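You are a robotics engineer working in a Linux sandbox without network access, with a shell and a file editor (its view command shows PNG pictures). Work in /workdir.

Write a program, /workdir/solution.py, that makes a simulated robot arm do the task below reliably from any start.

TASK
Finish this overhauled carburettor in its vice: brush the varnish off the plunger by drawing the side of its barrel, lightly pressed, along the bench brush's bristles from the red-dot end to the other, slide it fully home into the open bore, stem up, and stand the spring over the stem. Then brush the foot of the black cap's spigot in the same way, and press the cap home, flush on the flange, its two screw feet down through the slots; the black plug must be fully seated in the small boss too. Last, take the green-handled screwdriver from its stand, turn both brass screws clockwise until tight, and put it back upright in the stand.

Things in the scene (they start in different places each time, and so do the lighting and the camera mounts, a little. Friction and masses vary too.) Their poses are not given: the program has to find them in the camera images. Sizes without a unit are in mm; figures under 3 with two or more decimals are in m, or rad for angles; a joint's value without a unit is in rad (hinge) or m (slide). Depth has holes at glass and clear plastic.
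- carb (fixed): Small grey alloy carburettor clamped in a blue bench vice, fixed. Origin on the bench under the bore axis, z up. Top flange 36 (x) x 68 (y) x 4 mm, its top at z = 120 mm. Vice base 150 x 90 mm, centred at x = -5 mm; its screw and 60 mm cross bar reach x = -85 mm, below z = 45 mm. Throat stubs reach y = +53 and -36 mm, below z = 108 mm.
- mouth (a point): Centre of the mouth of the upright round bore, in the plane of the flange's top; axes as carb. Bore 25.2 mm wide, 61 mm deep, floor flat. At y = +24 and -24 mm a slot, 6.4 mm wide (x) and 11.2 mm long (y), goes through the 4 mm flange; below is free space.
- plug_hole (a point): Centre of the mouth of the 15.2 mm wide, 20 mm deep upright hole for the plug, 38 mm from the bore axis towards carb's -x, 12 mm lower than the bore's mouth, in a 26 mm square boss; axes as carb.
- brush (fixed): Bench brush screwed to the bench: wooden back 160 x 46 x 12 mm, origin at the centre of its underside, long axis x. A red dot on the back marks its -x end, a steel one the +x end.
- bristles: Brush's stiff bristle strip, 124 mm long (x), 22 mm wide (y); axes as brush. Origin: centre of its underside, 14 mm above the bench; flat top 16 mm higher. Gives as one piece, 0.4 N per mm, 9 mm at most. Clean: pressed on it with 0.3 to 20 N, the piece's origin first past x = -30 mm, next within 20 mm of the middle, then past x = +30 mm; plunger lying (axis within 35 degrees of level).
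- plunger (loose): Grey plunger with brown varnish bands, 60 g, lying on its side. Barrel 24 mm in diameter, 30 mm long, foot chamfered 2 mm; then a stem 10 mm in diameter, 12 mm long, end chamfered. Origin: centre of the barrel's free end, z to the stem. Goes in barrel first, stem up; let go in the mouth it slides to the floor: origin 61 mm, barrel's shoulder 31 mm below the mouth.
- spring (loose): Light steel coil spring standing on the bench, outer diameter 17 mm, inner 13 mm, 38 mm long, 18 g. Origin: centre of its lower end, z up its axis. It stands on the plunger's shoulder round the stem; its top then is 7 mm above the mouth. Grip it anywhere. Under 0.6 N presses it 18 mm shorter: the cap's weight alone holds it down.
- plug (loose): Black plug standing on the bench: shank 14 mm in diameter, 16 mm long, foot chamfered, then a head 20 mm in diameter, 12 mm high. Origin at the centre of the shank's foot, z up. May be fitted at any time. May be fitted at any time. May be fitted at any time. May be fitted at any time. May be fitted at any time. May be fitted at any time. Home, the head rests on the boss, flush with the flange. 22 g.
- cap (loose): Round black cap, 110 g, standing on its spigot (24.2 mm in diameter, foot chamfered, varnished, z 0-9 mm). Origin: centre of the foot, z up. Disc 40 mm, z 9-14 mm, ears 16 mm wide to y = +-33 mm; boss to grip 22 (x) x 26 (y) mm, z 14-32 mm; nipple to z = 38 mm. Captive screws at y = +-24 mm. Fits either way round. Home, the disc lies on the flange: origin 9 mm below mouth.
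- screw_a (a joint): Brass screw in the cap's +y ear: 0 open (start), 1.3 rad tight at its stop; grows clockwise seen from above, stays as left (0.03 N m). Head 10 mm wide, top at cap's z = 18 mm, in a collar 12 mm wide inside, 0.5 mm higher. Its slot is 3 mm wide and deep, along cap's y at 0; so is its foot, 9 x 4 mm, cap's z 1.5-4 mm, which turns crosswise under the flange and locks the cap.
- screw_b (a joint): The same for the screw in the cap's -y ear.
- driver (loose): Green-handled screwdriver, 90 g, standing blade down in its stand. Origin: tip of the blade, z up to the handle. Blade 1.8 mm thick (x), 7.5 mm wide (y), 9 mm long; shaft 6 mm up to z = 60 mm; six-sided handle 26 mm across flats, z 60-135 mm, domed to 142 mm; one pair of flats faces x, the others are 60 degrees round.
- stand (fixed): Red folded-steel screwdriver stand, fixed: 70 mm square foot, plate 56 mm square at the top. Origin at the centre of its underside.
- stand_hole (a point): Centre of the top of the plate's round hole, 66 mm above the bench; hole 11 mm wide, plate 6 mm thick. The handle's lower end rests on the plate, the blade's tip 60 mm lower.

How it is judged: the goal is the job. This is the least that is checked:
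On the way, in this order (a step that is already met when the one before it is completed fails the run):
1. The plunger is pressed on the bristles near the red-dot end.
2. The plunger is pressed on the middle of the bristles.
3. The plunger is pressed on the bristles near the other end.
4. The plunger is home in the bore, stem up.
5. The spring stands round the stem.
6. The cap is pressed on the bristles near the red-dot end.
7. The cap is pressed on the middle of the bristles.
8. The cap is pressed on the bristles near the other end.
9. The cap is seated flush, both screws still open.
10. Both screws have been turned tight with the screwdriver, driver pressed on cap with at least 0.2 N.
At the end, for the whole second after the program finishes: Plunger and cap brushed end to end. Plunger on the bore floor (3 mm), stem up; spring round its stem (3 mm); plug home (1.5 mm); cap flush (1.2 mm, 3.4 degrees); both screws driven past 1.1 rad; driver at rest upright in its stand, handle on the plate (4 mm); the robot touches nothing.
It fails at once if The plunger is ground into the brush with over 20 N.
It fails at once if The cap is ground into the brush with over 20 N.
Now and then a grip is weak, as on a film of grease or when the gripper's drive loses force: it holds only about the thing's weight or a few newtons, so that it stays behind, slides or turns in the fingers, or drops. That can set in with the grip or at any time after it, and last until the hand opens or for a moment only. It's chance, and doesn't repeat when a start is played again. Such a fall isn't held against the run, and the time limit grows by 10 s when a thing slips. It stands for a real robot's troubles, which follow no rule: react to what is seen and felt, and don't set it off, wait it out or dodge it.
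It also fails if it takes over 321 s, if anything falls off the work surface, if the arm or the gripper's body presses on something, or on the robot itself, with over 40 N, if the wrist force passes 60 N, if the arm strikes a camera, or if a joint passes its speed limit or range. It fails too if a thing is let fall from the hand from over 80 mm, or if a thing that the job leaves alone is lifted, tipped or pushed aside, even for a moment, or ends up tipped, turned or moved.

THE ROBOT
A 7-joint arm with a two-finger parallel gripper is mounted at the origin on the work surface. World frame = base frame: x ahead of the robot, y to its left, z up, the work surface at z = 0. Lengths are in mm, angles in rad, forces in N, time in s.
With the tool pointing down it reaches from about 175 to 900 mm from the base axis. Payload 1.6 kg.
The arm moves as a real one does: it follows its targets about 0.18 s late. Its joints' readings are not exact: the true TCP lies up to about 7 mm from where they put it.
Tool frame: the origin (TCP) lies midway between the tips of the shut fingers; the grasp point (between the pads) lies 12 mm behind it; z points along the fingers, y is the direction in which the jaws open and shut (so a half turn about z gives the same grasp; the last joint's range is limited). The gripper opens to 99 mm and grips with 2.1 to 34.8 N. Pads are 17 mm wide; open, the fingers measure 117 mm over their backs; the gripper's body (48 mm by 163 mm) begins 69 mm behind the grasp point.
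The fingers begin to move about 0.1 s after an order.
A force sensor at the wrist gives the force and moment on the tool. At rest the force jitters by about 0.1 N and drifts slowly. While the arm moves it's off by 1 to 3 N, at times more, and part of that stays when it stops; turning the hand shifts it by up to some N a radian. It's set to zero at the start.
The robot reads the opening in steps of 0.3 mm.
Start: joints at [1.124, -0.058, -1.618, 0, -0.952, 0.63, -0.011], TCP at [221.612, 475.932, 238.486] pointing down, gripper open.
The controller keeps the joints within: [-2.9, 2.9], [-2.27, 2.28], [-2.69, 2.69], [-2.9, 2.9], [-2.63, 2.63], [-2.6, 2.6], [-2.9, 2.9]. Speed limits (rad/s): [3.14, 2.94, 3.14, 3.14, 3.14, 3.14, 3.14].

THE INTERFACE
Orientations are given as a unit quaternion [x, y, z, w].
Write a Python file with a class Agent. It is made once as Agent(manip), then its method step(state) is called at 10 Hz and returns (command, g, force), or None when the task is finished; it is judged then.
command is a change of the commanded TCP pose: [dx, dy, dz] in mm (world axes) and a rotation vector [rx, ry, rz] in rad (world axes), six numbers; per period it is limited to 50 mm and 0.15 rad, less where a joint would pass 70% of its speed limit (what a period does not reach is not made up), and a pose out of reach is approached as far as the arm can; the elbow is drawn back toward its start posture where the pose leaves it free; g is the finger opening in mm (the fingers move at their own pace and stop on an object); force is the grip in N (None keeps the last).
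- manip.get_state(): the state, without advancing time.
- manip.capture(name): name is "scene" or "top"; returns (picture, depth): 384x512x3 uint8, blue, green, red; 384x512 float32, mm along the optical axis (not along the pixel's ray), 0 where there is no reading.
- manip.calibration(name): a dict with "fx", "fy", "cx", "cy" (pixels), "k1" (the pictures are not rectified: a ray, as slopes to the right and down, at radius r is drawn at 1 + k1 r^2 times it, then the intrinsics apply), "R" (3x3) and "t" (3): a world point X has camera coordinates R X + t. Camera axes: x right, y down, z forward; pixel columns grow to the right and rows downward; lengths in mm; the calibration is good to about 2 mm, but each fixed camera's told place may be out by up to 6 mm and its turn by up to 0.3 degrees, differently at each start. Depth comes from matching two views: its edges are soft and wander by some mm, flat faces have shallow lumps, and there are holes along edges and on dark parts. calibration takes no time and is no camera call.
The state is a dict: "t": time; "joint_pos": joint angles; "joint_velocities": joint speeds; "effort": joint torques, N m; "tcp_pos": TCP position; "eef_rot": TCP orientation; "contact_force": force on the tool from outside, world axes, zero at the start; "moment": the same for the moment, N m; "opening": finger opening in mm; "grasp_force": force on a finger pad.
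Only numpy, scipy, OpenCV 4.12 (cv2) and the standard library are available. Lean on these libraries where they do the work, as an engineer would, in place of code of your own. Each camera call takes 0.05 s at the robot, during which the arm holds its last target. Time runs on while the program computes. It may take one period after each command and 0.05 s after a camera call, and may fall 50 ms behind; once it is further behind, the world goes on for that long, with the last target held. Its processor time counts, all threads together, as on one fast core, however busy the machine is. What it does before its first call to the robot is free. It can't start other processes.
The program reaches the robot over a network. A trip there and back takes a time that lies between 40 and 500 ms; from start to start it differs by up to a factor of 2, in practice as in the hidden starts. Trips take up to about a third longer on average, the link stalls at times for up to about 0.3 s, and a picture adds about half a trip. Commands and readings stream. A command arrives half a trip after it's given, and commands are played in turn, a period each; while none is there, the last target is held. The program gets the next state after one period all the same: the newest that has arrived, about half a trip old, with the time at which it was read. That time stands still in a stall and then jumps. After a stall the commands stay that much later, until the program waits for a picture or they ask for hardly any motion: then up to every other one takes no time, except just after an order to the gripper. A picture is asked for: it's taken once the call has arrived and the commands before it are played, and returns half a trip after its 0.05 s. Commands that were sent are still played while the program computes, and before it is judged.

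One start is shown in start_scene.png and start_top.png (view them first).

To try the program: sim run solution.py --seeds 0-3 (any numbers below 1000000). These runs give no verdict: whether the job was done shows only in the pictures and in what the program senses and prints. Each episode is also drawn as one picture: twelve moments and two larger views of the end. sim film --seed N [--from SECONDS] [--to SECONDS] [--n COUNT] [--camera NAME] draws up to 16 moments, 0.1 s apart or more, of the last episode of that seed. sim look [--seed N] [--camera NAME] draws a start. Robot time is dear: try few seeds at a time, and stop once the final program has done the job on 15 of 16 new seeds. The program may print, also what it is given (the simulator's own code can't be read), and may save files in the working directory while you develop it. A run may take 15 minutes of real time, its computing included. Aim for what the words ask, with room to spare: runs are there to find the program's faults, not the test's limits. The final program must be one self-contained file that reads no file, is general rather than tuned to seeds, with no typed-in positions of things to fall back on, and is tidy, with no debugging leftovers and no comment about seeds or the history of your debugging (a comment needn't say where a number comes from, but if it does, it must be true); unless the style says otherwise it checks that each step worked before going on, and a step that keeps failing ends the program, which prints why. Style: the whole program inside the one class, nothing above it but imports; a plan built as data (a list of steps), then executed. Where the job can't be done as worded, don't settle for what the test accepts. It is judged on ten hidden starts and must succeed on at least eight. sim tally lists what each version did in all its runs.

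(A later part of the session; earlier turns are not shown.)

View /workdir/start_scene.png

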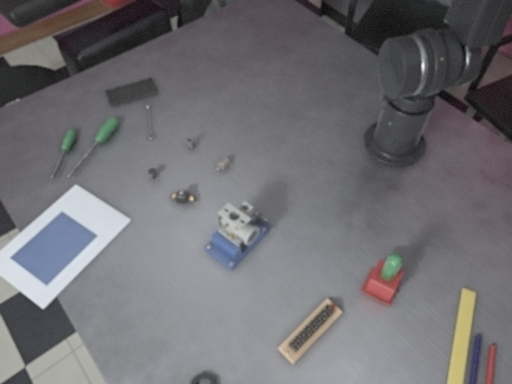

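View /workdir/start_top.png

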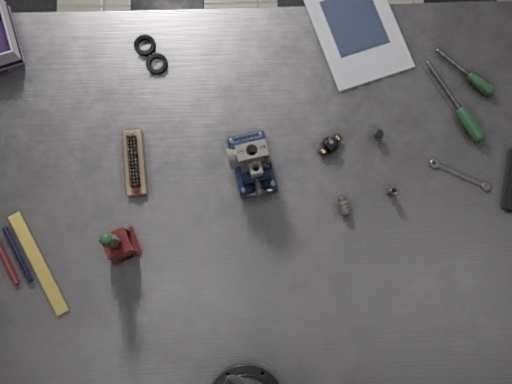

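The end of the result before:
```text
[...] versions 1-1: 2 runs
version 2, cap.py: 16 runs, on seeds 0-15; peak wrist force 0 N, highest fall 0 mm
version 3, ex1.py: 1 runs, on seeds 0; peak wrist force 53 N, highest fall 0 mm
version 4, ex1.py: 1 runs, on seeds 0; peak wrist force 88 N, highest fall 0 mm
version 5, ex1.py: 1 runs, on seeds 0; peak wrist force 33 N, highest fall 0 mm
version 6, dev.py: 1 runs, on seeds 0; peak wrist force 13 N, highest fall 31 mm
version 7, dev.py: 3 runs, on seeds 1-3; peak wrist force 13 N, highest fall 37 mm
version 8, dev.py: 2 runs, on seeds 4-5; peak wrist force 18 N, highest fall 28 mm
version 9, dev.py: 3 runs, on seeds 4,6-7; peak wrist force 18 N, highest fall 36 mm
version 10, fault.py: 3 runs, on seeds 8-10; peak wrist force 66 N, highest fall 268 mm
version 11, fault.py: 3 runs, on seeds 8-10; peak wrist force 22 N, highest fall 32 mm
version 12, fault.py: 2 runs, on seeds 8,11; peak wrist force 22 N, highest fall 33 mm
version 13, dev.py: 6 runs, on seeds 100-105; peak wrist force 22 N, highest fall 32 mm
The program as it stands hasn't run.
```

```bash
cd /workdir && sed -n 225,400p p_core.py; wc -l p_*.py
```

```bash
cd /workdir && sed -n 1,330p p_job.py
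```

```bash
cd /workdir && cat lg.py; grep -n -A75 "seed 104" last.txt | cut -c1-200 | tail -50; grep -A140 "seed 105" last.txt | cut -c1-200
```

```text
            old = [height for t, height in trail if t < self.state["t"] - (0.65 if comply else 0.25)]
            if old and old[-1] - self.tcp[2] < 0.12:
                return True
            if self.tcp[2] < lowest + 0.5:
                return False
        return True

    def feel_height(self, expected, above, below):
        """Touch down near an expected TCP height; returns the height found, and lifts off again."""
        yield from self.rise_to(expected + above)
        yield from self.tare()
        if not (yield from self.descend(expected - below, slow_below=expected + 5)):
            raise RuntimeError("nothing was felt where a surface should be")
        found = self.tcp[2]
        yield from self.rise_to(found + 2)
        return found

    # ------------------------------------------------------------------ gripper

    def open(self, gap):
        self.held, self.gap = None, gap
        for _ in range(12):
            yield from self.tick()
            if self.state["opening"] > gap - 2:
                return

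    def close(self, width, force, follow=False):
        """Shut gently on something about `width` wide; returns the opening reached.

        With `follow` the hand lets a fixed object centre it between the jaws.
        """
        self.force = force
        self.gap = min(self.gap, self.state["opening"])
        jaw, trail = self.across(self.yaw), []
        for _ in range(45):
            self.gap = self.gap - 4 if self.gap > max(width - 4, 4) else 0.0
            side = self.load @ jaw
            pull = jaw * ((self.tcp - self.pos) @ jaw) if follow and abs(side) > 0.7 else 0
            yield from self.tick(self.pos + pull)
            if self.gap == 0:
                trail.append((self.state["t"], self.state["opening"]))
                old = [opening for t, opening in trail if t < self.state["t"] - 0.35]
                if old and abs(old[-1] - self.state["opening"]) < 0.4 and not (follow and abs(side) > 3):
                    break
        return self.state["opening"]

    @property
    def weak(self):
        return self.state["grasp_force"] < 0.5 * self.force

    def grip(self, name, origin, width=None, slack=1.6):
        """Grip a part whose origin is known, afresh if the grip feels weak, and check its width."""
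        width = width or self.WIDTH[name]
        for _ in range(3):
            opening = yield from self.close(width, self.FORCE[name])
            right = abs(opening - width) < slack
            if right and not self.weak:
                return self.note_grip(name, self.turn.inv().apply(origin - self.pos))
            yield from self.open(max(opening, width) + 10)
            if opening < width - slack:
                break
        raise RuntimeError(f"no good grip on the {name}: the fingers closed to {opening:.1f} mm")

    def note_grip(self, name, hold):
        self.held, self.hold = name, np.array(hold, float)
        self.grip_tilt, self.grip_width = self.tilt, self.state["opening"]

    def require_firm_grip(self):
        if self.weak:
            raise RuntimeError(f"the grip on the {self.held} has gone weak")

  295 p_core.py
   35 p_head.py
  666 p_job.py
   27 p_models.py
  144 p_vision.py
 1167 total
```

```text
    # ------------------------------------------------------------------ finding things

    def survey(self):
        """Find the fixtures and the parts among the clutter, by size, colour and model fit."""
        self.photograph()
        self.state = self.manip.get_state()
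        self.adopt_pose()
        self.park = (self.pos, self.yaw)
        yield from self.tick()
        height, points = self.height, self.points
        blue, green, red = np.moveaxis(np.log(self.colour + 10), 2, 0)
        bench = (np.abs(height) < 4) & (height != 0)
        warmth = red - blue - np.median((red - blue)[bench])
        ruddy = red - green - np.median((red - green)[bench])
        patches = [b for b in self.blobs(height > 9, 25) if np.linalg.norm(self.centre(b)) < 850]

        def sized(patch, shortest, longest, lowest, highest):
            flat = points[patch][:, :2]
            length = np.ptp(flat @ np.linalg.eigh(np.cov(flat.T))[1][:, 1])
            return shortest < length < longest and lowest < height[patch].max() < highest

        circle = np.arange(24) * np.pi / 12
        wanted = {      # test for a patch, height above which its centre is taken, yaws to try
            "carb": (lambda b: sized(b, 100, 240, 114, 135) and (warmth[b] < -0.1).sum() > 150, 113, circle),
            "stand": (lambda b: sized(b, 40, 150, 135, 170) and (ruddy[b] > 0.1).sum() > 150, 130, circle[:6]),
            "brush": (lambda b: sized(b, 125, 190, 24, 45) and (warmth[b] > 0.08).sum() > 100, 20, circle[:12]),
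            "cap": (lambda b: sized(b, 40, 85, 30, 48), 20, circle[:12]),
            "plunger": (lambda b: sized(b, 28, 58, 18, 34) and warmth[b].mean() > 0.025, 15, circle[::2]),
        }
        self.things, self.imprints = {}, {}
        for name, (test, top, yaws) in wanted.items():
            fits = [(self.fit(name, self.READY.get(name, "up"), self.centre(b & (height > top)), yaws), b)
                    for b in patches if test(b)]
            if not fits:
                raise RuntimeError(f"the {name} is not in sight")
            self.things[name], patch = max(fits, key=lambda pair: pair[0].gain / pair[0].blank)
            self.remember(name, patch)

        brush = self.things["brush"]
        ends = [self.pixel(brush.origin + sign * 71 * self.along(brush.yaw) + 12 * self.UP) for sign in (-1, 1)]
        reds = [cv2.getRectSubPix(ruddy, (5, 5), (col, row)).mean() for row, col in ends]
        brush.yaw += np.pi * (reds[1] > reds[0])

        # The plug shows a wide, evenly black disc; the steel spring is dark only in its hollow.
        grey = self.colour.mean(axis=2)
        disc = cv2.getStructuringElement(cv2.MORPH_ELLIPSE, (7, 7))
        lightness = cv2.dilate(grey, disc) / cv2.medianBlur(grey.astype(np.uint8), 31)
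        small = [b for b in patches if sized(b, 10, 38, 17, 42)
                 and min(np.linalg.norm(self.centre(b) - thing.spot) for thing in self.things.values()) > 30]
        if len(small) < 2:
            raise RuntimeError("the plug and the spring are not both in sight")
        small.sort(key=lambda b: np.linalg.norm(self.centre(b) - self.things["cap"].spot))
        for name, patch in zip(("plug", "spring"), sorted(small[:2], key=lambda b: lightness[b].min())):
            self.things[name] = self.fit(name, "up", self.centre(patch), [0.0])
            self.remember(name, patch)

        spots = np.array([thing.spot for thing in self.things.values()])
        self.work_area = (spots.min(axis=0), spots.max(axis=0))
        self.backdrop = np.maximum(height, 0)
        for name in ("plug", "plunger", "spring", "cap"):
            row, col = self.pixel(self.things[name].origin + 10 * self.UP)
            cv2.circle(self.backdrop, (int(col), int(row)), 19, 0, -1)
        self.things["driver"] = SimpleNamespace(rest="stowed")
        self.stand_hole, self.flats = None, self.things["stand"].yaw
        self.map_obstacles()

    def gauge_flange(self):
        """Touch and grip the flange to learn where the arm's own readings put the bore."""
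        carb = self.things["carb"]
        mouth = carb.origin + 120 * self.UP
        yaw = self.nearest(carb.yaw, self.bearing(mouth))
        yield from self.travel(mouth + 12 * self.UP, yaw)
        self.gap = 44.0
        yield from self.wait(13)
        self.adopt_pose()
        mouth[2] = yield from self.feel_height(mouth[2], 12, 12)

        def offset(spot, heading, width, gap):
            self.gap = gap
            if self.pos[2] > mouth[2]:
                yield from self.move(spot + 3 * self.UP, heading)
                yield from self.settle(1.0)
                yield from self.move(spot - 5 * self.UP, speed=20, limit=8)
            else:
                yield from self.move(spot - 5 * self.UP, speed=70, limit=8)
            yield from self.tare()
            opening = yield from self.close(width, 15.0, follow=True)
            found, weak = self.tcp, self.weak
            yield from self.open(gap)
            if abs(opening - width) > (0.5 if weak else 1.5):
                raise RuntimeError(f"the flange measured {opening:.1f} mm instead of {width} mm")
            return (found - spot) @ self.across(heading) * self.across(heading)

        mouth += yield from offset(mouth, yaw, 68, 99.0)
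        yield from self.move(mouth + 3 * self.UP)
        first = yield from offset(mouth + 23 * self.across(yaw), yaw + np.pi / 2, 36, 66.0)
        second = yield from offset(mouth - 23 * self.across(yaw) + first, yaw + np.pi / 2, 36, 50.0)
        self.mouth = mouth + first + second / 2
        self.carb_yaw = carb.yaw + second @ self.along(yaw) / 46
        self.shift = self.mouth - 120 * self.UP - carb.origin
        self.stand_hole = self.place("stand") + 66 * self.UP

    def look(self):
        """Draw the arm out of the view and find the parts that are not fitted yet."""
        yield from self.travel(*self.park)
        yield from self.settle(5.0)
        self.photograph()
        self.map_obstacles()
        handle = (self.height > 136) & (np.linalg.norm(self.points[..., :2] - self.things["stand"].spot, axis=2) < 14)
        moved = []
        for name in self.loose:
            patch, heights = self.imprints.get(name, (None, None))
            if name == "driver" and handle.sum() > 20:
                self.things[name] = SimpleNamespace(rest="stowed")
            elif name != self.handled and patch is not None and np.mean(np.abs(self.height[patch] - heights)) < 3:
                self.height[cv2.dilate(patch.astype(np.uint8), np.ones((3, 3), np.uint8)) > 0] = 0
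            else:
                moved.append(name)
        seats = [(point - self.shift)[:2] for point in (self.mouth, self.plug_hole)]
        raised = self.height - cv2.dilate(self.backdrop, np.ones((3, 3), np.uint8))
        patches = [b for b in self.blobs(raised > 7, 18) if 200 < np.linalg.norm(self.centre(b)) < 850
                   and min(np.linalg.norm(self.centre(b) - seat) for seat in seats) > 16]
        for name in sorted(moved, key=list(self.MODELS).index):
            fits = [(self.identify(name, patch), k) for k, patch in enumerate(patches[:4])]
            self.things[name], k = max(fits, key=lambda pair: pair[0].gain, default=(None, 0))
            self.imprints.pop(name, None)
            if fits:
                self.remember(name, patches.pop(k))
        yield from self.tick()

    def remember(self, name, patch):
        """Keep a part's outline, to tell later whether it has been disturbed."""
        self.imprints[name] = (patch, self.height[patch])

    def identify(self, name, patch):
        """The likeliest pose of a part in a patch of the last photograph."""
        floor = float(np.median(self.backdrop[patch]))
        floor *= floor > 5
        yaws = np.arange(12) * np.pi / 6
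        if name in ("plug", "spring"):      # too small to tell upright from lying: left to the fingers
            thing = self.fit(name, "up", self.centre(patch), [0.0], floor)
            thing.rest, thing.lying = "unsure", self.fit(name, "lying", self.centre(patch), yaws, floor)
            return thing
        return max((self.fit(name, rest, self.centre(patch), yaws, floor) for rest in self.MODELS[name][2]),
                   key=lambda f: f.gain)

    def map_obstacles(self):
        """Keep the points of the last photograph that stand above the bench."""
        self.obstacles = self.points[cv2.erode(self.height, np.ones((2, 2), np.uint8)) > 7]

    def others(self, name):
        """Obstacle points in the arm's coordinates, without those of the named part."""
        points, thing = self.obstacles, self.things[name]
        if thing and thing.rest != "stowed":
            reach = 100 if name == "driver" else self.MODELS[name][1]
            own = np.linalg.norm(points[:, :2] - thing.spot, axis=1) < reach
            points = points[~(own & (points[:, 2] < thing.floor + 45) & self.is_new(points))]
        return points + self.shift

    def is_new(self, points):
        rows, cols = np.clip(np.round(self.pixel(points)).astype(int).T, 0, np.array(self.backdrop.shape) - 1).T
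        return points[:, 2] > self.backdrop[rows, cols] + 5

    def clashes(self, obstacles, pos, yaw, tilt, gap):
        """How many obstacle points the fingers and the body would meet, coming straight down to a pose."""
        fingers = np.meshgrid((-6, 0, 6), np.outer((-1, 1), (gap / 2 + 2, gap / 2 + 7)), np.arange(-80, 1, 8))
        body = np.meshgrid(np.arange(-26, 27, 6.5), np.arange(-84, 85, 7), np.arange(-173, -76, 8))
        near, counts = obstacles[np.linalg.norm(obstacles[:, :2] - pos[:2], axis=1) < 180], []
        for grid in (fingers, body):
            hull = pos + self.attitude(yaw, tilt).apply(np.stack(grid, axis=-1).reshape(-1, 3))
            tall = near[near[:, 2] > hull[:, 2].min()]
            under = cKDTree(hull[:, :2]).query_ball_point(tall[:, :2], 4.6)
            counts.append(sum(bool(found) and hull[found, 2].min() < top for top, found in zip(tall[:, 2], under)))
        return np.array(counts)

    def free_spot(self, name):
        """The nearest place in the work area with room to handle a part with a leaning hand."""
        low, high = self.work_area
        spots = np.mgrid[low[0]:high[0]:12, low[1]:high[1]:12].reshape(2, -1).T + self.shift[:2]
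        reach = np.linalg.norm(spots, axis=1)
        spots, reach = spots[(reach > 470) & (reach < 650)], reach[(reach > 470) & (reach < 650)]
        points = self.others(name)
        small, tall = cKDTree(points[:, :2]), cKDTree(points[points[:, 2] > 55, :2])
        outward = spots / reach[:, None]
        room = np.min([small.query(spots + step * outward)[0] - 55
                       for step in ((-70, -35, 0, 40) if name == "driver" else (0, 30))]
                      + [tall.query(spots + step * outward)[0] - 105 for step in (-90, 0, 90)], axis=0)
        best = np.argmax(np.minimum(room, 0) - 0.01 * np.linalg.norm(spots - self.pos[:2], axis=1))
        return np.r_[spots[best], self.shift[2]]

    # ------------------------------------------------------------------ picking up

    def take(self, name):
        self.handled = name
        yield from self.make_ready(name)
        if name == "driver":
            yield from self.take_driver()
        elif name == "plunger":
            yield from self.take_plunger()
        else:
            yield from self.take_standing(name)

    def take_standing(self, name):
        """Centre a standing part with one pinch, then grip it a quarter turn further round."""
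        low, high, width = {"plug": (12, 18.5, 20), "spring": (5, 29, 17), "cap": (22, 16.5, 26)}[name]
        foot = self.place(name)
        radial = self.bearing(foot)
        yaw = self.nearest(self.things[name].yaw, radial) if name == "cap" else radial + np.pi / 4
        self.gap = width + 22.0
        yield from self.travel(foot + 45 * self.UP, yaw)
        yield from self.move(foot + low * self.UP, speed=70, limit=8)
        yield from self.settle(0.6)
        opening = yield from self.close(width, 14.0)
        yield from self.open(width + 20.0)
        if not width - 1.6 < opening < width + 4:
            raise RuntimeError(f"the fingers closed to {opening:.1f} mm on the {name}")
        yield from self.move(foot + max(low, high) * self.UP, yaw - np.copysign(np.pi / 2, yaw - radial))
        yield from self.move(foot + high * self.UP)
        yield from self.settle()
        yield from self.grip(name, foot)

    def plunger_grip(self):
        """Heading of the lying plunger, and the point on its axis where the TCP goes."""
        foot = self.place("plunger")
        yaw = self.nearest(self.things["plunger"].yaw, self.bearing(foot), 2 * np.pi)
        return yaw, foot + 19.5 * self.along(yaw)

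    def take_plunger(self):
        """Grip the barrel near its shoulder, the hand leaning so that it can later be stood up."""
        foot = self.place("plunger")
        yaw, spot = self.plunger_grip()
        self.gap = 46.0
        yield from self.travel(spot + 30 * self.UP, yaw, -self.LEAN)
        touch = yield from self.feel_height(self.shift[2] + self.CORNER, 5, 6)
        foot[2] = touch - self.CORNER + 12
        yield from self.settle()
        yield from self.grip("plunger", foot)

    def take_driver(self):
        """Centre the handle with two crossed pinches, then find a pair of its flats by the opening."""
        grasp = self.stand_hole + 25 * self.UP
        yaw = self.nearest(self.flats, self.bearing(grasp) + np.pi / 4, np.pi / 3)
        self.gap = 52.0
        yield from self.travel(grasp + 66 * self.UP, yaw - np.pi / 2)
        yield from self.move(grasp, speed=130, limit=8)
        yield from self.tare()
        yield from self.close(28, 8.0, follow=True)
        way, last = 1, np.inf
        for _ in range(6):
            yield from self.open(42.0)
            yield from self.move(yaw=yaw)
            yield from self.tare()
            opening = yield from self.close(28, self.FORCE["driver"], follow=True)
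            skew = np.pi / 6 - np.arccos(min((opening + 0.2) / 30.02, 1))
            if skew > 0.045:
                way, last = -way if skew > last - 0.02 else way, skew
                yaw += way * skew
            elif opening > 24.5 and not self.weak:
                break
        else:
            yield from self.open(52.0)
            raise RuntimeError(f"no good grip on the handle's flats: the fingers closed to {opening:.1f} mm")
        self.blade.known &= abs(yaw - self.flats) < 0.3
        self.flats = yaw
        self.note_grip("driver", [0, 0, 85])

        # If the hand was drawn aside, the shaft lay against the far side of the hole.
        drawn = (self.pos - grasp) * [1, 1, 0]
        if np.linalg.norm(drawn) > 0.3:
            self.stand_hole = self.stand_hole + drawn * (1 + 1.8 / np.linalg.norm(drawn))
        yield from self.move(self.stand_hole + 100 * self.UP, speed=130)

    # ------------------------------------------------------------------ putting things right

    def recover(self):
        """Put down whatever is in the hand, and look where everything is now."""
        yield from self.wait(4)
        if self.gap == 0 and self.state["opening"] > 3 and self.hold is not None:
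            self.held, self.grip_width = self.handled, self.state["opening"]
            if self.held == "driver" and self.driver_upright:
                yield from self.return_driver()
            else:
                spot = self.free_spot(self.held)
                yield from self.set_down(spot, self.bearing(spot), self.grip_tilt, 42)
        yield from self.open(max(self.gap, 30.0))
        yield from self.look()

    def set_down(self, spot, yaw, tilt, height):
        """Feel down to the bench from a TCP height, and let go of the part in the hand."""
        yield from self.travel(spot + height * self.UP, yaw, tilt)
        yield from self.tare()
        yield from self.descend(spot[2], 3.0, slow_below=-np.inf)
        yield from self.rise_to(self.tcp[2] + 0.2)
        yield from self.wait(3)
        self.gap = self.state["opening"]
        self.held = None
        for _ in range(6):
            self.gap += 3
            yield from self.tick()
        yield from self.wait(3)

    def make_ready(self, name):
        """Bring a part that has fallen back into a pose from which it can be taken as usual."""
        for _ in range(4):
            if not self.things[name]:
                raise RuntimeError(f"the {name} is nowhere to be seen")
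            if self.things[name].rest == "unsure":
                yield from self.feel_rest(name)
            if self.things[name].rest == self.READY[name] and self.has_room(name):
                return
            point, yaw = yield from self.relocate(name)
            if self.things[name].rest != self.READY[name]:
                yield from self.tip(name, point, yaw)
            yield from self.look()
        raise RuntimeError(f"the {name} could not be set right")

    def has_room(self, name):
        """Whether the usual grip on a part is free."""
        if name == "driver":
            return True
        if name == "plunger":
            yaw, spot = self.plunger_grip()
            poses = [(spot - 4 * self.UP, yaw, -self.LEAN)]
            if abs(yaw - self.bearing(spot)) > 1.05 or self.things[name].floor or not 380 < np.linalg.norm(spot) < 680:
                return False
        else:
            poses = [(self.place(name) + 12 * self.UP, yaw, 0.0) for yaw in np.arange(4) * np.pi / 4]
        return all(self.clashes(self.others(name), *pose, 44).sum() < 4 for pose in poses)

    def plan_grip(self, name, point, options):
```

```text
import pickle,sys,numpy as np
np.set_printoptions(precision=2,suppress=True,linewidth=250)
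def rd(k):
    K={l.split()[0]:l.split()[1] for l in open('/workdir/seedkeys.txt')}
    f=open('/workdir/d/log%s.pkl'%K[str(k)],'rb');L=[]
    while 1:
        try: L.append(pickle.load(f))
        except Exception: return L
if __name__=='__main__':
    st=int(sys.argv[4]) if len(sys.argv)>4 else 1
    for l in [l for l in rd(sys.argv[1]) if float(sys.argv[2])<=l['t']<=float(sys.argv[3])][::st]:
        print('%.2f'%l['t'],l['tag'][-34:],l['tcp_pos'].round(1),(l['p']-l['tcp_pos']).round(1),'%.2f'%l['yaw'],l['load'].round(1),l['moment'],'%.1f %.1f'%(l['opening'],l['grasp_force']))
221-    114.4 s  done: brush the cap
222-       122.7 insert [ 0.4  0.  -8.8] [-1.7 -0.1  8.6]
223-       127.6 height err -0.20
224-    127.6 s  done: press the cap home
225-       133.1 close 28.0 -> 26.1  f 8/8.0 yaw -29 d [-0.1  0.  -0.1] [ 0.  -0.1  0.2]
226-       137.2 close 28.0 -> 29.4  f 34/7.9 yaw 61 d [-0.2 -0.  -0.1] [ 0.  -0.1 -0.1]
227-       139.8 close 28.0 -> 25.8  f 34/6.9 yaw 81 d [-0.1 -0.  -0.1] [ 0.1 -0.3  0.2]
228-       141.7 close 28.0 -> 25.8  f 34/34.0 yaw 81 d [-0.1  0.  -0.1] [-0.2  0.   0. ]
229-       150.0 slot 0.0 {'known': True, 'turn': 0.0, 'offset': 0.0}
230-       torque 0.051 [-0.2  1.4  6.2]
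231-    155.9 s  done: tighten the first screw
232-       162.2 slot 0.0 {'known': True, 'turn': 0.0, 'offset': 0.0}
233-       torque 0.013 [1.  0.9 6.3]
234-       173.3 slot 1.3 {'known': True, 'turn': 0.0, 'offset': 0.0}
235-       torque 0.023 [1.6 0.6 6.6]
236-       181.6 slot 1.3 {'known': True, 'turn': 0.0, 'offset': 0.0}
237-       torque 0.031 [ 0.7 -0.   6.3]
238-    185.6 s  done: tighten the second screw
239-       195.2 insert [ -0.2  -0.  -11.8] [-0.4 -0.1  0.1]
240-       203.7 look [('driver', 'stowed', array([0.]), 0, 0)]
241-    203.7 s  done: put the screwdriver back
242-seed 105: stopped at 331.01 s: out of time (331.01 s, 0.17 s of it while the program computed)
243-  peaks (forces smoothed over 0.04 s; joint_speed as a share of its limit): {'wrist_N': 11.03, 'joint_speed': 0.54}
244-  printed:
245-    KEY 32931
246-      0.6 s  done: find everything
247-       7.3 height err 3.39
248-       10.4 close 68.0 -> 67.7  f 15/15.0 yaw 0 d [-0.1 -0.  -0.2] [-0.3  2.6  1.3]
249-       16.2 close 36.0 -> 35.9  f 15/15.0 yaw 90 d [-0.   0.  -0.2] [-0.5 -0.2  2.1]
250-       19.3 close 36.0 -> 35.9  f 15/15.0 yaw 90 d [-0. -0. -0.] [ 0.9  0.3 -0. ]
251-       shift [-1.7  1.1  3.4] dyaw 0.42 mouth [543.8  63.2 123.4] standyaw 14
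252-     19.7 s  done: measure the flange by touch
253-       24.5 close 20.0 -> 19.6  f 14/14.0 yaw 26 d [-0.2 -0.  -0.1] [ 0.6 -0.6  1.4]
254-       28.3 close 20.0 -> 19.0  f 20/20.0 yaw -64 d [-0.1  0.  -0.1] [ 0.3 -0.8  0.1]
255-       37.4 insert [  0.3  -0.  -16.1] [-1.5  0.1  8.4]
256-       42.3 height err -0.19
257-     42.3 s  done: seat the plug
258-       48.3 height err -2.45
259-       50.1 close 24.0 -> 23.1  f 30/30.0 yaw 4 d [-0.1  0.  -0.1] [ 0.1 -0.1 -0.4]
260-     60.7 s  done: brush the plunger
261-       68.5 insert [ 0.1 -0.2 -8.6] [ 1.1 -1.4  0.4]
262-       captive True
263-       72.9 close 24.0 -> 0.5  f 30/0.0 yaw 7 d [-0.1 -0.  -0. ] [-0.   0.   0.5]
264-     72.9 s  done: slide the plunger home
265-       78.8 close 17.0 -> 16.3  f 14/14.0 yaw 17 d [-0.1 -0.  -0.1] [ 0.7 -0.   0.4]
266-       82.6 close 17.0 -> 16.0  f 15/15.0 yaw -73 d [-0.1  0.  -0. ] [ 0.7 -0.3  0.3]
--
322:seed 104 drawn, picture: /workdir/pics/film_44_104.png
323-seed 105 drawn, picture: /workdir/pics/film_44_105.png
324-6 run
seed 105: stopped at 331.01 s: out of time (331.01 s, 0.17 s of it while the program computed)
  peaks (forces smoothed over 0.04 s; joint_speed as a share of its limit): {'wrist_N': 11.03, 'joint_speed': 0.54}
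  printed:
    KEY 32931
      0.6 s  done: find everything
       7.3 height err 3.39
       10.4 close 68.0 -> 67.7  f 15/15.0 yaw 0 d [-0.1 -0.  -0.2] [-0.3  2.6  1.3]
       16.2 close 36.0 -> 35.9  f 15/15.0 yaw 90 d [-0.   0.  -0.2] [-0.5 -0.2  2.1]
       19.3 close 36.0 -> 35.9  f 15/15.0 yaw 90 d [-0. -0. -0.] [ 0.9  0.3 -0. ]
       shift [-1.7  1.1  3.4] dyaw 0.42 mouth [543.8  63.2 123.4] standyaw 14
     19.7 s  done: measure the flange by touch
       24.5 close 20.0 -> 19.6  f 14/14.0 yaw 26 d [-0.2 -0.  -0.1] [ 0.6 -0.6  1.4]
       28.3 close 20.0 -> 19.0  f 20/20.0 yaw -64 d [-0.1  0.  -0.1] [ 0.3 -0.8  0.1]
       37.4 insert [  0.3  -0.  -16.1] [-1.5  0.1  8.4]
       42.3 height err -0.19
     42.3 s  done: seat the plug
       48.3 height err -2.45
       50.1 close 24.0 -> 23.1  f 30/30.0 yaw 4 d [-0.1  0.  -0.1] [ 0.1 -0.1 -0.4]
     60.7 s  done: brush the plunger
       68.5 insert [ 0.1 -0.2 -8.6] [ 1.1 -1.4  0.4]
       captive True
       72.9 close 24.0 -> 0.5  f 30/0.0 yaw 7 d [-0.1 -0.  -0. ] [-0.   0.   0.5]
     72.9 s  done: slide the plunger home
       78.8 close 17.0 -> 16.3  f 14/14.0 yaw 17 d [-0.1 -0.  -0.1] [ 0.7 -0.   0.4]
       82.6 close 17.0 -> 16.0  f 15/15.0 yaw -73 d [-0.1  0.  -0. ] [ 0.7 -0.3  0.3]
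       91.5 close 17.0 -> 0.5  f 8/0.0 yaw 1 d [-0.2 -0.  -0.1] [0.7 0.1 0.1]
       93.5 close 17.0 -> 16.0  f 5/5.0 yaw 1 d [-0.1 -0.  -0. ] [0.6 0.  0.4]
     93.9 s  done: stand the spring over the stem
       99.0 close 26.0 -> 25.8  f 14/14.0 yaw 26 d [-0.2 -0.  -0.1] [ 0.7 -0.   0.6]
       103.1 close 22.0 -> 21.8  f 32/32.0 yaw -64 d [-0. -0. -0.] [ 0.5 -0.6  0.4]
    114.1 s  done: brush the cap
       122.5 insert [ 0.4 -0.  -8.8] [-1.6 -0.4  9.2]
       127.2 height err -0.19
    127.2 s  done: press the cap home
       132.8 close 28.0 -> 26.1  f 8/8.0 yaw -16 d [-0.1  0.  -0. ] [-0.1 -0.   0.5]
       136.7 close 28.0 -> 28.8  f 34/34.0 yaw 74 d [-0.2 -0.  -0.1] [ 0. -0.  0.]
       139.2 close 28.0 -> 27.7  f 34/34.0 yaw 90 d [-0.1  0.  -0. ] [-0.2  0.1  0. ]
       141.5 close 28.0 -> 26.7  f 34/34.0 yaw 98 d [-0.1  0.  -0. ] [-0.  -0.1  0.1]
       143.9 close 28.0 -> 25.8  f 34/7.4 yaw 102 d [-0.1  0.  -0. ] [-0.2  0.  -0.2]
       146.0 close 28.0 -> 25.8  f 34/34.0 yaw 102 d [-0.1  0.  -0. ] [ 0.  -0.   0.3]
       154.2 slot 0.0 {'known': True, 'turn': 0.0, 'offset': 0.0}
       torque 0.041 [0.  1.2 7.3]
       164.6 slot 1.3 {'known': True, 'turn': 0.0, 'offset': 0.0}
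       torque 0.042 [0.3 1.3 7. ]
    168.5 s  done: tighten the first screw
       174.6 slot 0.0 {'known': True, 'turn': 0.0, 'offset': 0.0}
       torque -0.016 [0.9 1.4 6. ]
       185.2 slot 1.3 {'known': True, 'turn': 0.0, 'offset': 0.0}
       torque -0.000 [0.8 0.9 6.4]
       193.3 slot 1.3 {'known': True, 'turn': 0.0, 'offset': 0.0}
       torque 0.009 [0.4 0.4 6.5]
    196.6 s  could not tighten the second screw: the screw does not come up against its stop
       207.2 insert [ -0.1  -0.  -11.7] [-0.3  0.1  0.4]
       216.2 look [('driver', 'stowed', array([0.]), 0, 0)]
       220.3 close 28.0 -> 29.4  f 8/8.0 yaw 12 d [-0.   0.1 -0. ] [-0.1  0.2  0.3]
       224.2 close 28.0 -> 25.8  f 34/34.0 yaw 102 d [-0.1 -0.  -0.1] [ 0.1 -0.1 -0.1]
       232.9 slot 1.3 {'known': True, 'turn': 0.0, 'offset': 0.0}
       torque 0.021 [0.7 0.9 6.5]
       241.2 slot 1.3 {'known': True, 'turn': 0.0, 'offset': 0.0}
       torque 0.014 [0.8 0.3 6.9]
       249.5 slot 1.3 {'known': True, 'turn': 0.0, 'offset': 0.0}
       torque 0.010 [0.8 0.9 6. ]
    252.8 s  could not tighten the second screw: the screw does not come up against its stop
       263.4 insert [ -0.1  -0.  -11.7] [-0.4  0.1 -0.2]
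       272.6 look [('driver', 'stowed', array([0.]), 0, 0)]
       276.8 close 28.0 -> 29.4  f 8/8.0 yaw 12 d [-0.   0.  -0.1] [0.1 0.2 0.1]
       280.7 close 28.0 -> 25.8  f 34/34.0 yaw 102 d [-0.1 -0.1 -0. ] [ 0.1 -0.2 -0. ]
       289.4 slot 1.3 {'known': True, 'turn': 0.0, 'offset': 0.0}
       torque 0.009 [0.8 0.3 6.6]
       297.6 slot 1.3 {'known': True, 'turn': 0.0, 'offset': 0.0}
       torque 0.018 [0.9 0.7 6.6]
       306.1 slot 1.3 {'known': True, 'turn': 0.0, 'offset': 0.0}
       torque 0.009 [0.9 0.8 6.6]
    309.5 s  could not tighten the second screw: the screw does not come up against its stop
       320.3 insert [ -0.1  -0.  -11.6] [-0.4  0.1  0.2]
       329.1 look [('driver', 'stowed', array([0.]), 0, 0)]
seed 100 drawn, picture: /workdir/pics/film_44_100.png
seed 101 drawn, picture: /workdir/pics/film_44_101.png
seed 102 drawn, picture: /workdir/pics/film_44_102.png
seed 103 drawn, picture: /workdir/pics/film_44_103.png
seed 104 drawn, picture: /workdir/pics/film_44_104.png
seed 105 drawn, picture: /workdir/pics/film_44_105.png
6 run
```

```bash
cd /workdir && cat > mz2.py <<'E'
from lg import *
for seed in sys.argv[1:]:
  L=rd(seed);prev='';n=0
  for i,l in enumerate(L):
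    if l['tag'].endswith('tighten') and not prev.endswith('tighten'):
        j=i
        while L[j]['tag'].endswith('tighten'): j+=1
        n+=1
        if n>4: break
        q0=l['joint_pos'][6];p0=l['tcp_pos'];print('seed',seed,'t',l['t'],p0.round(1),'yaw %.2f'%l['yaw'])
        S=L[i-4:j+30]
        for k in range(0,len(S)-3,4):
            s=S[k:k+4];m=lambda key:np.mean([x[key] for x in s],axis=0)
            print('   %5.2f'%(m('joint_pos')[6]-q0),(m('tcp_pos')-p0).round(2),m('load').round(1),(1000*m('moment')).round(0),s[0]['tag'][-14:])
    prev=l['tag']
E
python3 mz2.py 105 104 103
```

```text
seed 105 t 154.7 [543.6  87.2 214.4] yaw 1.52
   -0.00 [-0. -0. -0.] [-1.2 -0.   7.4] [-12. 368.   3.] hten/mean/mean
    0.01 [0.01 0.   0.  ] [-1.2 -0.2  7.5] [-14. 349.  10.] tighten
    0.16 [0.29 0.04 0.03] [-0.7  0.   6.8] [ 40. 245.  15.] tighten
    0.40 [0.3  0.05 0.02] [-1.4  0.4  7.1] [116. 380.  37.] tighten
    0.64 [0.26 0.06 0.02] [-1.5  0.4  7.4] [201. 477.  49.] tighten
    0.88 [0.23 0.11 0.02] [-1.4  1.2  7.3] [364. 520.  45.] tighten
    1.12 [0.23 0.21 0.02] [-1.2  1.4  7.3] [435. 496.  49.] tighten
    1.36 [0.22 0.3  0.02] [-1.   1.5  7.3] [477. 439.  44.] tighten
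    1.60 [0.24 0.38 0.01] [-0.5  1.5  7.4] [518. 357.  34.] tighten
    1.84 [0.38 0.45 0.01] [-0.5  1.4  7.7] [535. 319.  38.] tighten
    2.05 [0.67 0.6  0.02] [-0.   1.2  7.3] [499. 196.  48.] tighten/wait
    2.10 [0.72 0.63 0.02] [0.  1.3 7.2] [484. 168.  48.] hten/mean/mean
    2.10 [0.73 0.63 0.04] [0.  1.2 6.6] [473. 184.  45.] n/rise_to/move
    2.10 [0.21 0.54 2.6 ] [ 0.9 -0.5 -0.9] [ 36. -79.  11.] n/rise_to/move
    2.10 [ 0.05  0.79 19.7 ] [ 0.7 -0.5  0.1] [  3.  -1. -14.] l/rise_to/move
    2.05 [ 0.39  0.89 43.79] [ 0.5 -0.6 -0.1] [ -1.   0. -11.] ot/travel/move
    1.68 [-0.24  0.8  44.67] [ 0.4 -0.4 -0.3] [  1. -12.  -3.] ot/travel/move
seed 105 t 165.0917 [543.7  87.2 214.4] yaw 0.22
   -0.00 [ 0. -0. -0.] [-1.1  0.3  8.6] [ -8. 363.   1.] hten/mean/mean
    0.01 [ 0. -0.  0.] [-1.2  0.3  8.5] [  1. 361.   4.] tighten
    0.15 [0.19 0.06 0.02] [-0.5  0.5  7.9] [113. 179.   7.] tighten
    0.39 [0.44 0.3  0.05] [-0.1  1.3  7.2] [341.  93.  16.] tighten
    0.63 [0.66 0.36 0.07] [0.1 1.4 7. ] [318.  47.  37.] tighten
    0.82 [0.85 0.43 0.08] [0.  1.4 7.2] [368.  -3.  41.] tighten/wait
    0.84 [0.9  0.44 0.09] [0.3 1.3 7. ] [369. -18.  43.] hten/mean/mean
    0.83 [0.9  0.44 0.09] [0.3 1.3 7.1] [366. -16.  38.] tighten/move
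    0.63 [0.94 0.43 0.08] [0.2 0.8 7. ] [200. -38.  23.] tighten/move
    0.37 [0.9  0.41 0.35] [0.9 0.4 3.3] [  64. -206.    8.] n/rise_to/move
    0.34 [-0.48  0.05  5.83] [ 0.1  0.3 -0.4] [ 34. -43.   0.] l/rise_to/move
    0.34 [ 0.27  0.08 32.62] [ 0.2  0.3 -0.1] [ -7. -11.  -2.] ot/travel/move
seed 105 t 175.1 [544.2  39.2 214.4] yaw 1.52
    0.00 [-0.    0.   -0.01] [-1.4 -0.3  7.3] [ 17. 393.  21.] hten/mean/mean
    0.00 [-0.  0. -0.] [-1.4 -0.3  7.3] [ 15. 396.  16.] tighten
    0.14 [-0.01  0.01 -0.01] [-1.6  0.3  7.3] [131. 435.  26.] tighten
    0.37 [0.11 0.04 0.01] [-1.2  1.1  6.9] [334. 348.  38.] tighten
    0.61 [0.17 0.12 0.01] [-0.9  1.8  7. ] [508. 288.  49.] tighten
    0.85 [0.3  0.17 0.02] [-0.5  1.9  6.5] [529. 204.  45.] tighten
    1.10 [0.52 0.22 0.01] [-0.1  1.7  6.9] [492. 148.  47.] tighten
    1.34 [0.91 0.43 0.  ] [0.3 1.2 6.8] [372.  70.  34.] tighten
    1.57 [ 1.54  0.86 -0.02] [0.7 1.9 6.3] [574. -26.  35.] tighten
    1.82 [ 1.89  1.19 -0.04] [0.6 1.1 6.3] [489. -26.  25.] tighten
    2.04 [ 2.35  1.41 -0.06] [0.7 1.2 6. ] [418. -96.  10.] tighten/wait
    2.10 [ 2.51  1.45 -0.06] [0.9 1.4 5.9] [ 488. -135.   10.] hten/mean/mean
    2.10 [ 2.51  1.46 -0.05] [0.9 1.4 5.7] [ 490. -128.    2.] n/rise_to/move
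    2.10 [1.22 1.66 1.81] [ 1.  -0.3 -1. ] [  95. -239.    3.] n/rise_to/move
    2.10 [ 0.77  1.72 16.67] [ 0.3 -0.6 -0.4] [ -8.   1. -13.] l/rise_to/move
    2.07 [ 1.4   1.81 42.66] [ 0.5 -0.5 -0. ] [-14.  -7. -18.] ot/travel/move
    1.73 [ 0.51  1.63 44.96] [ 0.6 -0.3 -0.3] [-1. -5. -5.] ot/travel/move
seed 105 t 185.7 [544.3  39.4 214.4] yaw 0.22
   -0.00 [-0.01  0.01  0.01] [-0.9  2.1  6.9] [523. 224.  14.] hten/mean/mean
    0.01 [0.01 0.01 0.  ] [-0.9  2.1  7. ] [544. 221.  25.] tighten
    0.18 [ 0.29  0.08 -0.01] [-0.4  3.2  6. ] [836.  99.  22.] tighten
    0.42 [ 0.64  0.15 -0.01] [0.1 3.  5.8] [805. -49.  27.] tighten
    0.66 [ 0.89  0.09 -0.04] [0.7 1.2 6.3] [ 406. -134.   31.] tighten
    0.82 [ 1.13 -0.03 -0.08] [0.9 1.  6.5] [ 252. -207.   17.] tighten/wait
    0.84 [ 1.14 -0.05 -0.08] [0.7 0.8 6.5] [ 238. -209.   16.] hten/mean/mean
    0.84 [ 1.05 -0.05  0.1 ] [1.1 0.9 3.7] [ 253. -290.   13.] n/rise_to/move
    0.84 [-0.41 -0.32  5.2 ] [ 0.7  0.4 -1. ] [ 133. -172.   -8.] l/rise_to/move
    0.84 [ 0.16 -0.42 30.68] [-0.1 -0.1 -0. ] [ -6.  -6. -16.] l/rise_to/move
    0.72 [-0.1  -0.3  44.54] [-0.1 -0.3 -0.1] [-10.   2. -13.] ot/travel/move
    0.31 [-0.36 -0.31 44.61] [-0.1  0.3  0. ] [-3. -1. -2.] ot/travel/move
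seed 104 t 150.5417 [564.   57.7 214.4] yaw 1.22
    0.00 [0.   0.   0.01] [-1.1  0.1  6.9] [ 34. 352.  -4.] hten/mean/mean
    0.01 [ 0.03 -0.    0.01] [-1.   0.   6.7] [ 27. 326.   1.] tighten
    0.18 [0.41 0.04 0.04] [-0.8  0.2  6.5] [ 70. 220.   7.] tighten
    0.42 [0.42 0.07 0.04] [-1.3  0.7  6.3] [200. 339.  17.] tighten
    0.66 [0.41 0.17 0.03] [-1.3  0.7  6.7] [242. 400.  32.] tighten
    0.90 [0.4  0.26 0.02] [-1.5  0.9  6.9] [288. 418.  32.] tighten
    1.14 [0.39 0.33 0.02] [-1.6  1.   7.2] [313. 398.  30.] tighten
    1.38 [0.41 0.42 0.02] [-1.6  1.2  7.3] [363. 307.  29.] tighten
    1.62 [0.42 0.47 0.02] [-1.3  1.1  7. ] [379. 256.  26.] tighten
    1.86 [0.46 0.53 0.03] [-0.8  1.5  6.5] [395. 156.  33.] tighten
    2.06 [0.73 0.58 0.04] [-0.2  1.2  6.3] [398.  14.  46.] tighten/wait
    2.10 [0.82 0.59 0.05] [-0.1  1.3  6.3] [394. -14.  50.] hten/mean/mean
    2.09 [0.81 0.58 0.05] [-0.3  1.2  6.3] [384.  -2.  48.] tighten/move
    1.85 [0.79 0.57 0.03] [-0.3  0.7  6.2] [229.  90.  14.] tighten/move
    1.62 [0.63 0.55 0.22] [0.3 0.1 2.6] [ 61. -48.   1.] n/rise_to/move
    1.60 [-0.35  0.21  5.87] [ 0.1 -0.2 -0.2] [-3. -9. -7.] l/rise_to/move
    1.60 [-0.04  0.4  28.17] [ 0.  -0.2  0. ] [ 3. -3. -5.] ot/travel/move
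seed 104 t 162.7417 [550.3  11.7 214.4] yaw 1.22
   -0.00 [ 0.   -0.    0.01] [-1.1  0.3  7.3] [ 47. 323.  -2.] hten/mean/mean
    0.01 [-0.  0.  0.] [-1.3  0.2  7.3] [ 53. 332.  -5.] tighten
    0.16 [-0.02  0.02  0.  ] [-1.4  0.8  7.2] [217. 373.   7.] tighten
    0.40 [0.14 0.03 0.01] [-0.9  1.2  6.8] [333. 248.  26.] tighten
    0.64 [0.18 0.05 0.02] [-0.6  1.6  6.8] [515. 177.  26.] tighten
    0.87 [0.31 0.06 0.03] [-0.3  1.7  6.6] [461. 103.  32.] tighten
    1.11 [0.51 0.06 0.01] [-0.2  1.4  6.9] [385.  39.  32.] tighten
    1.35 [1.13 0.16 0.02] [0.5 1.9 6.2] [ 526. -183.   23.] tighten
    1.60 [1.66 0.37 0.01] [0.7 2.  6. ] [ 583. -250.   29.] tighten
    1.84 [ 1.99  0.57 -0.02] [0.6 1.6 6. ] [ 448. -238.   31.] tighten
    2.05 [ 2.35  0.73 -0.04] [0.7 1.1 5.9] [ 338. -273.   15.] tighten/wait
    2.10 [ 2.42  0.86 -0.06] [0.9 0.8 6.3] [ 221. -303.   10.] hten/mean/mean
    2.10 [ 2.35  0.86 -0.05] [0.9 0.8 5.7] [ 215. -300.   13.] n/rise_to/move
    2.10 [0.85 1.15 2.3 ] [ 1.2  0.7 -1.1] [ 174. -446.    9.] n/rise_to/move
    2.10 [ 0.35  1.15 19.07] [-0.1 -0.2 -0.3] [ 2. -9. -9.] l/rise_to/move
    2.05 [ 1.05  1.16 43.51] [-0.3 -0.1 -0. ] [  2. -10.  -7.] ot/travel/move
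    1.68 [ 0.25  1.15 44.96] [-0.1 -0.  -0.4] [ -5. -10.  -6.] ot/travel/move
seed 104 t 173.7917 [550.4  11.9 214.4] yaw -0.08
    0.00 [ 0.   -0.01  0.  ] [0.2 2.1 7.2] [592. -50.   5.] hten/mean/mean
    0.00 [ 0. -0.  0.] [0.2 2.2 7.2] [594. -50.   3.] tighten
    0.13 [0.17 0.01 0.  ] [0.7 2.5 6.4] [ 770. -180.   16.] tighten
    0.37 [0.42 0.01 0.02] [0.9 2.4 5.6] [ 728. -285.   24.] tighten
    0.61 [ 0.57 -0.04  0.03] [1.2 1.2 5. ] [ 345. -354.   31.] tighten
    0.80 [ 0.8  -0.15  0.04] [1.5 0.5 5.2] [ 209. -452.   29.] tighten/wait
    0.84 [ 0.85 -0.23 -0.02] [1.6 0.7 6.5] [ 218. -482.   28.] hten/mean/mean
    0.84 [ 0.74 -0.22  0.12] [2.1 0.7 4.3] [ 241. -621.   19.] n/rise_to/move
    0.84 [-1.3  -0.32  5.14] [ 1.1  0.4 -0.9] [ 157. -293.    4.] l/rise_to/move
    0.84 [-0.34 -0.42 31.46] [ 0.   0.  -0.4] [  8. -13.  -5.] l/rise_to/move
    0.71 [-0.46 -0.42 44.6 ] [ 0.   0.1 -0.3] [ 2. -7. -7.] ot/travel/move
    0.31 [-0.67 -0.42 44.71] [ 0.2  0.1 -0.1] [-5. -8. -6.] ot/travel/move
seed 104 t 182.1417 [550.3  11.7 214.3] yaw -0.08
    0.00 [0. 0. 0.] [-1.2  0.   8.1] [-25. 339. -10.] hten/mean/mean
    0.00 [0. 0. 0.] [-1.3  0.1  8. ] [-15. 343.  -0.] tighten
    0.15 [0.22 0.05 0.02] [-0.3  0.2  7.4] [ 24. 145.   2.] tighten
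    0.38 [0.62 0.12 0.06] [0.  0.2 6.3] [ 45. -25.  15.] tighten
    0.62 [0.95 0.17 0.06] [0.6 0.4 5.9] [  46. -148.   26.] tighten
    0.81 [1.23 0.16 0.02] [0.7 0.1 6.4] [ -38. -222.   23.] tighten/wait
    0.84 [1.27 0.16 0.02] [ 0.7 -0.   6.3] [ -39. -241.   24.] hten/mean/mean
    0.82 [1.27 0.17 0.01] [ 0.6 -0.   6.4] [ -67. -216.   17.] tighten/move
    0.55 [ 1.05  0.16 -0.  ] [-0.7 -0.7  7.1] [-165.  175.   -1.] tighten/move
    0.35 [0.38 0.18 1.07] [0.2 0.2 1.4] [ 36. -59.   3.] n/rise_to/move
    0.34 [-0.4   0.23 11.25] [-0.2 -0.2 -0.4] [ 2. -7. -3.] l/rise_to/move
    0.34 [-0.1   0.99 38.01] [-0.  -0.3  0.4] [-16. -15.  -8.] rt/travel/move
seed 103 t 161.4583 [517.2  13.2 214.1] yaw 1.80
   -0.00 [ 0.01 -0.    0.  ] [-1.1 -0.2  6.8] [ 20. 286.  -8.] hten/mean/mean
    0.01 [ 0.03 -0.01  0.  ] [-1.1 -0.2  6.8] [ 20. 265.  -3.] tighten
    0.16 [ 0.36 -0.08  0.04] [-0.7 -0.6  6.4] [-28. 149.  -5.] tighten
    0.40 [ 0.59 -0.1   0.06] [-0.7 -0.3  6.4] [-36. 160.  17.] tighten
    0.64 [ 0.45 -0.17  0.05] [-1.5 -0.6  6.4] [-109.  389.   34.] tighten
    0.88 [ 0.22 -0.23  0.03] [-2.1 -0.8  6.9] [-165.  496.   28.] tighten
    1.12 [-0.02 -0.26  0.02] [-2.3 -0.7  7.7] [-149.  598.   29.] tighten
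    1.36 [-0.25 -0.25 -0.01] [-2.6 -0.4  8.2] [-43. 690.  29.] tighten
    1.60 [-0.51 -0.24 -0.02] [-2.8 -0.1  8.7] [125. 751.  30.] tighten
    1.84 [-0.75 -0.18 -0.02] [-2.7  1.   8.3] [314. 708.  32.] tighten
    2.05 [-0.85  0.05 -0.01] [-2.   1.3  8. ] [399. 511.  52.] tighten/wait
    2.10 [-0.85  0.11 -0.  ] [-2.1  1.1  8. ] [413. 499.  61.] hten/mean/mean
    2.09 [-0.84  0.1  -0.  ] [-2.   1.2  8. ] [400. 487.  55.] tighten/move
    1.88 [-0.61  0.09 -0.01] [-1.2  0.3  7.3] [217. 290.  31.] tighten/move
    1.62 [-0.52  0.08  0.38] [-0.3 -0.2  3.4] [63. 35.  7.] n/rise_to/move
    1.60 [-1.14  0.07  7.81] [-0.3 -0.4 -0.1] [-13. -17.   2.] l/rise_to/move
    1.60 [-0.44  0.02 35.88] [-0.4 -0.1  0.6] [-11. -17.   7.] ot/travel/move
seed 103 t 173.45 [530.7 -32.9 214.1] yaw 1.80
    0.00 [-0.    0.01  0.01] [-1.2 -0.1  6.9] [ 16. 319.   2.] hten/mean/mean
    0.01 [ 0.06 -0.01  0.01] [-1.1 -0.1  7. ] [ 13. 298.   0.] tighten
    0.18 [ 0.27 -0.06  0.02] [-0.9 -0.5  6.9] [-68. 335.  -5.] tighten
    0.41 [ 0.29 -0.08  0.03] [-1.  -0.4  6.8] [-51. 325.  14.] tighten
    0.65 [ 0.19 -0.08  0.01] [-1.9 -0.6  7.3] [-131.  527.   39.] tighten
    0.89 [ 0.14 -0.16  0.01] [-1.9 -0.9  7.7] [-212.  559.   26.] tighten
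    1.13 [ 0.09 -0.23  0.  ] [-2.1 -1.2  7.7] [-226.  601.   29.] tighten
    1.37 [-0.07 -0.3  -0.03] [-2.5 -0.9  9. ] [-129.  676.   34.] tighten
    1.61 [-0.25 -0.35 -0.04] [-2.7 -0.5  9.2] [  1. 701.  31.] tighten
    1.85 [-0.41 -0.31 -0.04] [-2.2  0.1  8.8] [133. 574.  43.] tighten
    2.06 [-0.41 -0.14 -0.03] [-1.7  0.7  8.4] [250. 429.  61.] tighten/wait
    2.10 [-0.39 -0.1  -0.03] [-1.7  0.8  8.6] [280. 418.  61.] hten/mean/mean
    2.09 [-0.39 -0.1  -0.03] [-1.6  0.6  8.6] [254. 416.  55.] tighten/move
    1.85 [-0.15 -0.12 -0.03] [-0.9 -0.2  7.7] [114. 237.  26.] tighten/move
    1.61 [-0.22 -0.14  0.44] [-0.1 -0.2  3.5] [36. -2.  9.] n/rise_to/move
    1.60 [-0.94 -0.15  8.35] [-0.  -0.2 -0.3] [-11. -14.  -3.] l/rise_to/move
    1.60 [-0.62  0.17 37.31] [-0.2 -0.5  0.3] [-29. -23. -10.] rt/travel/move
```

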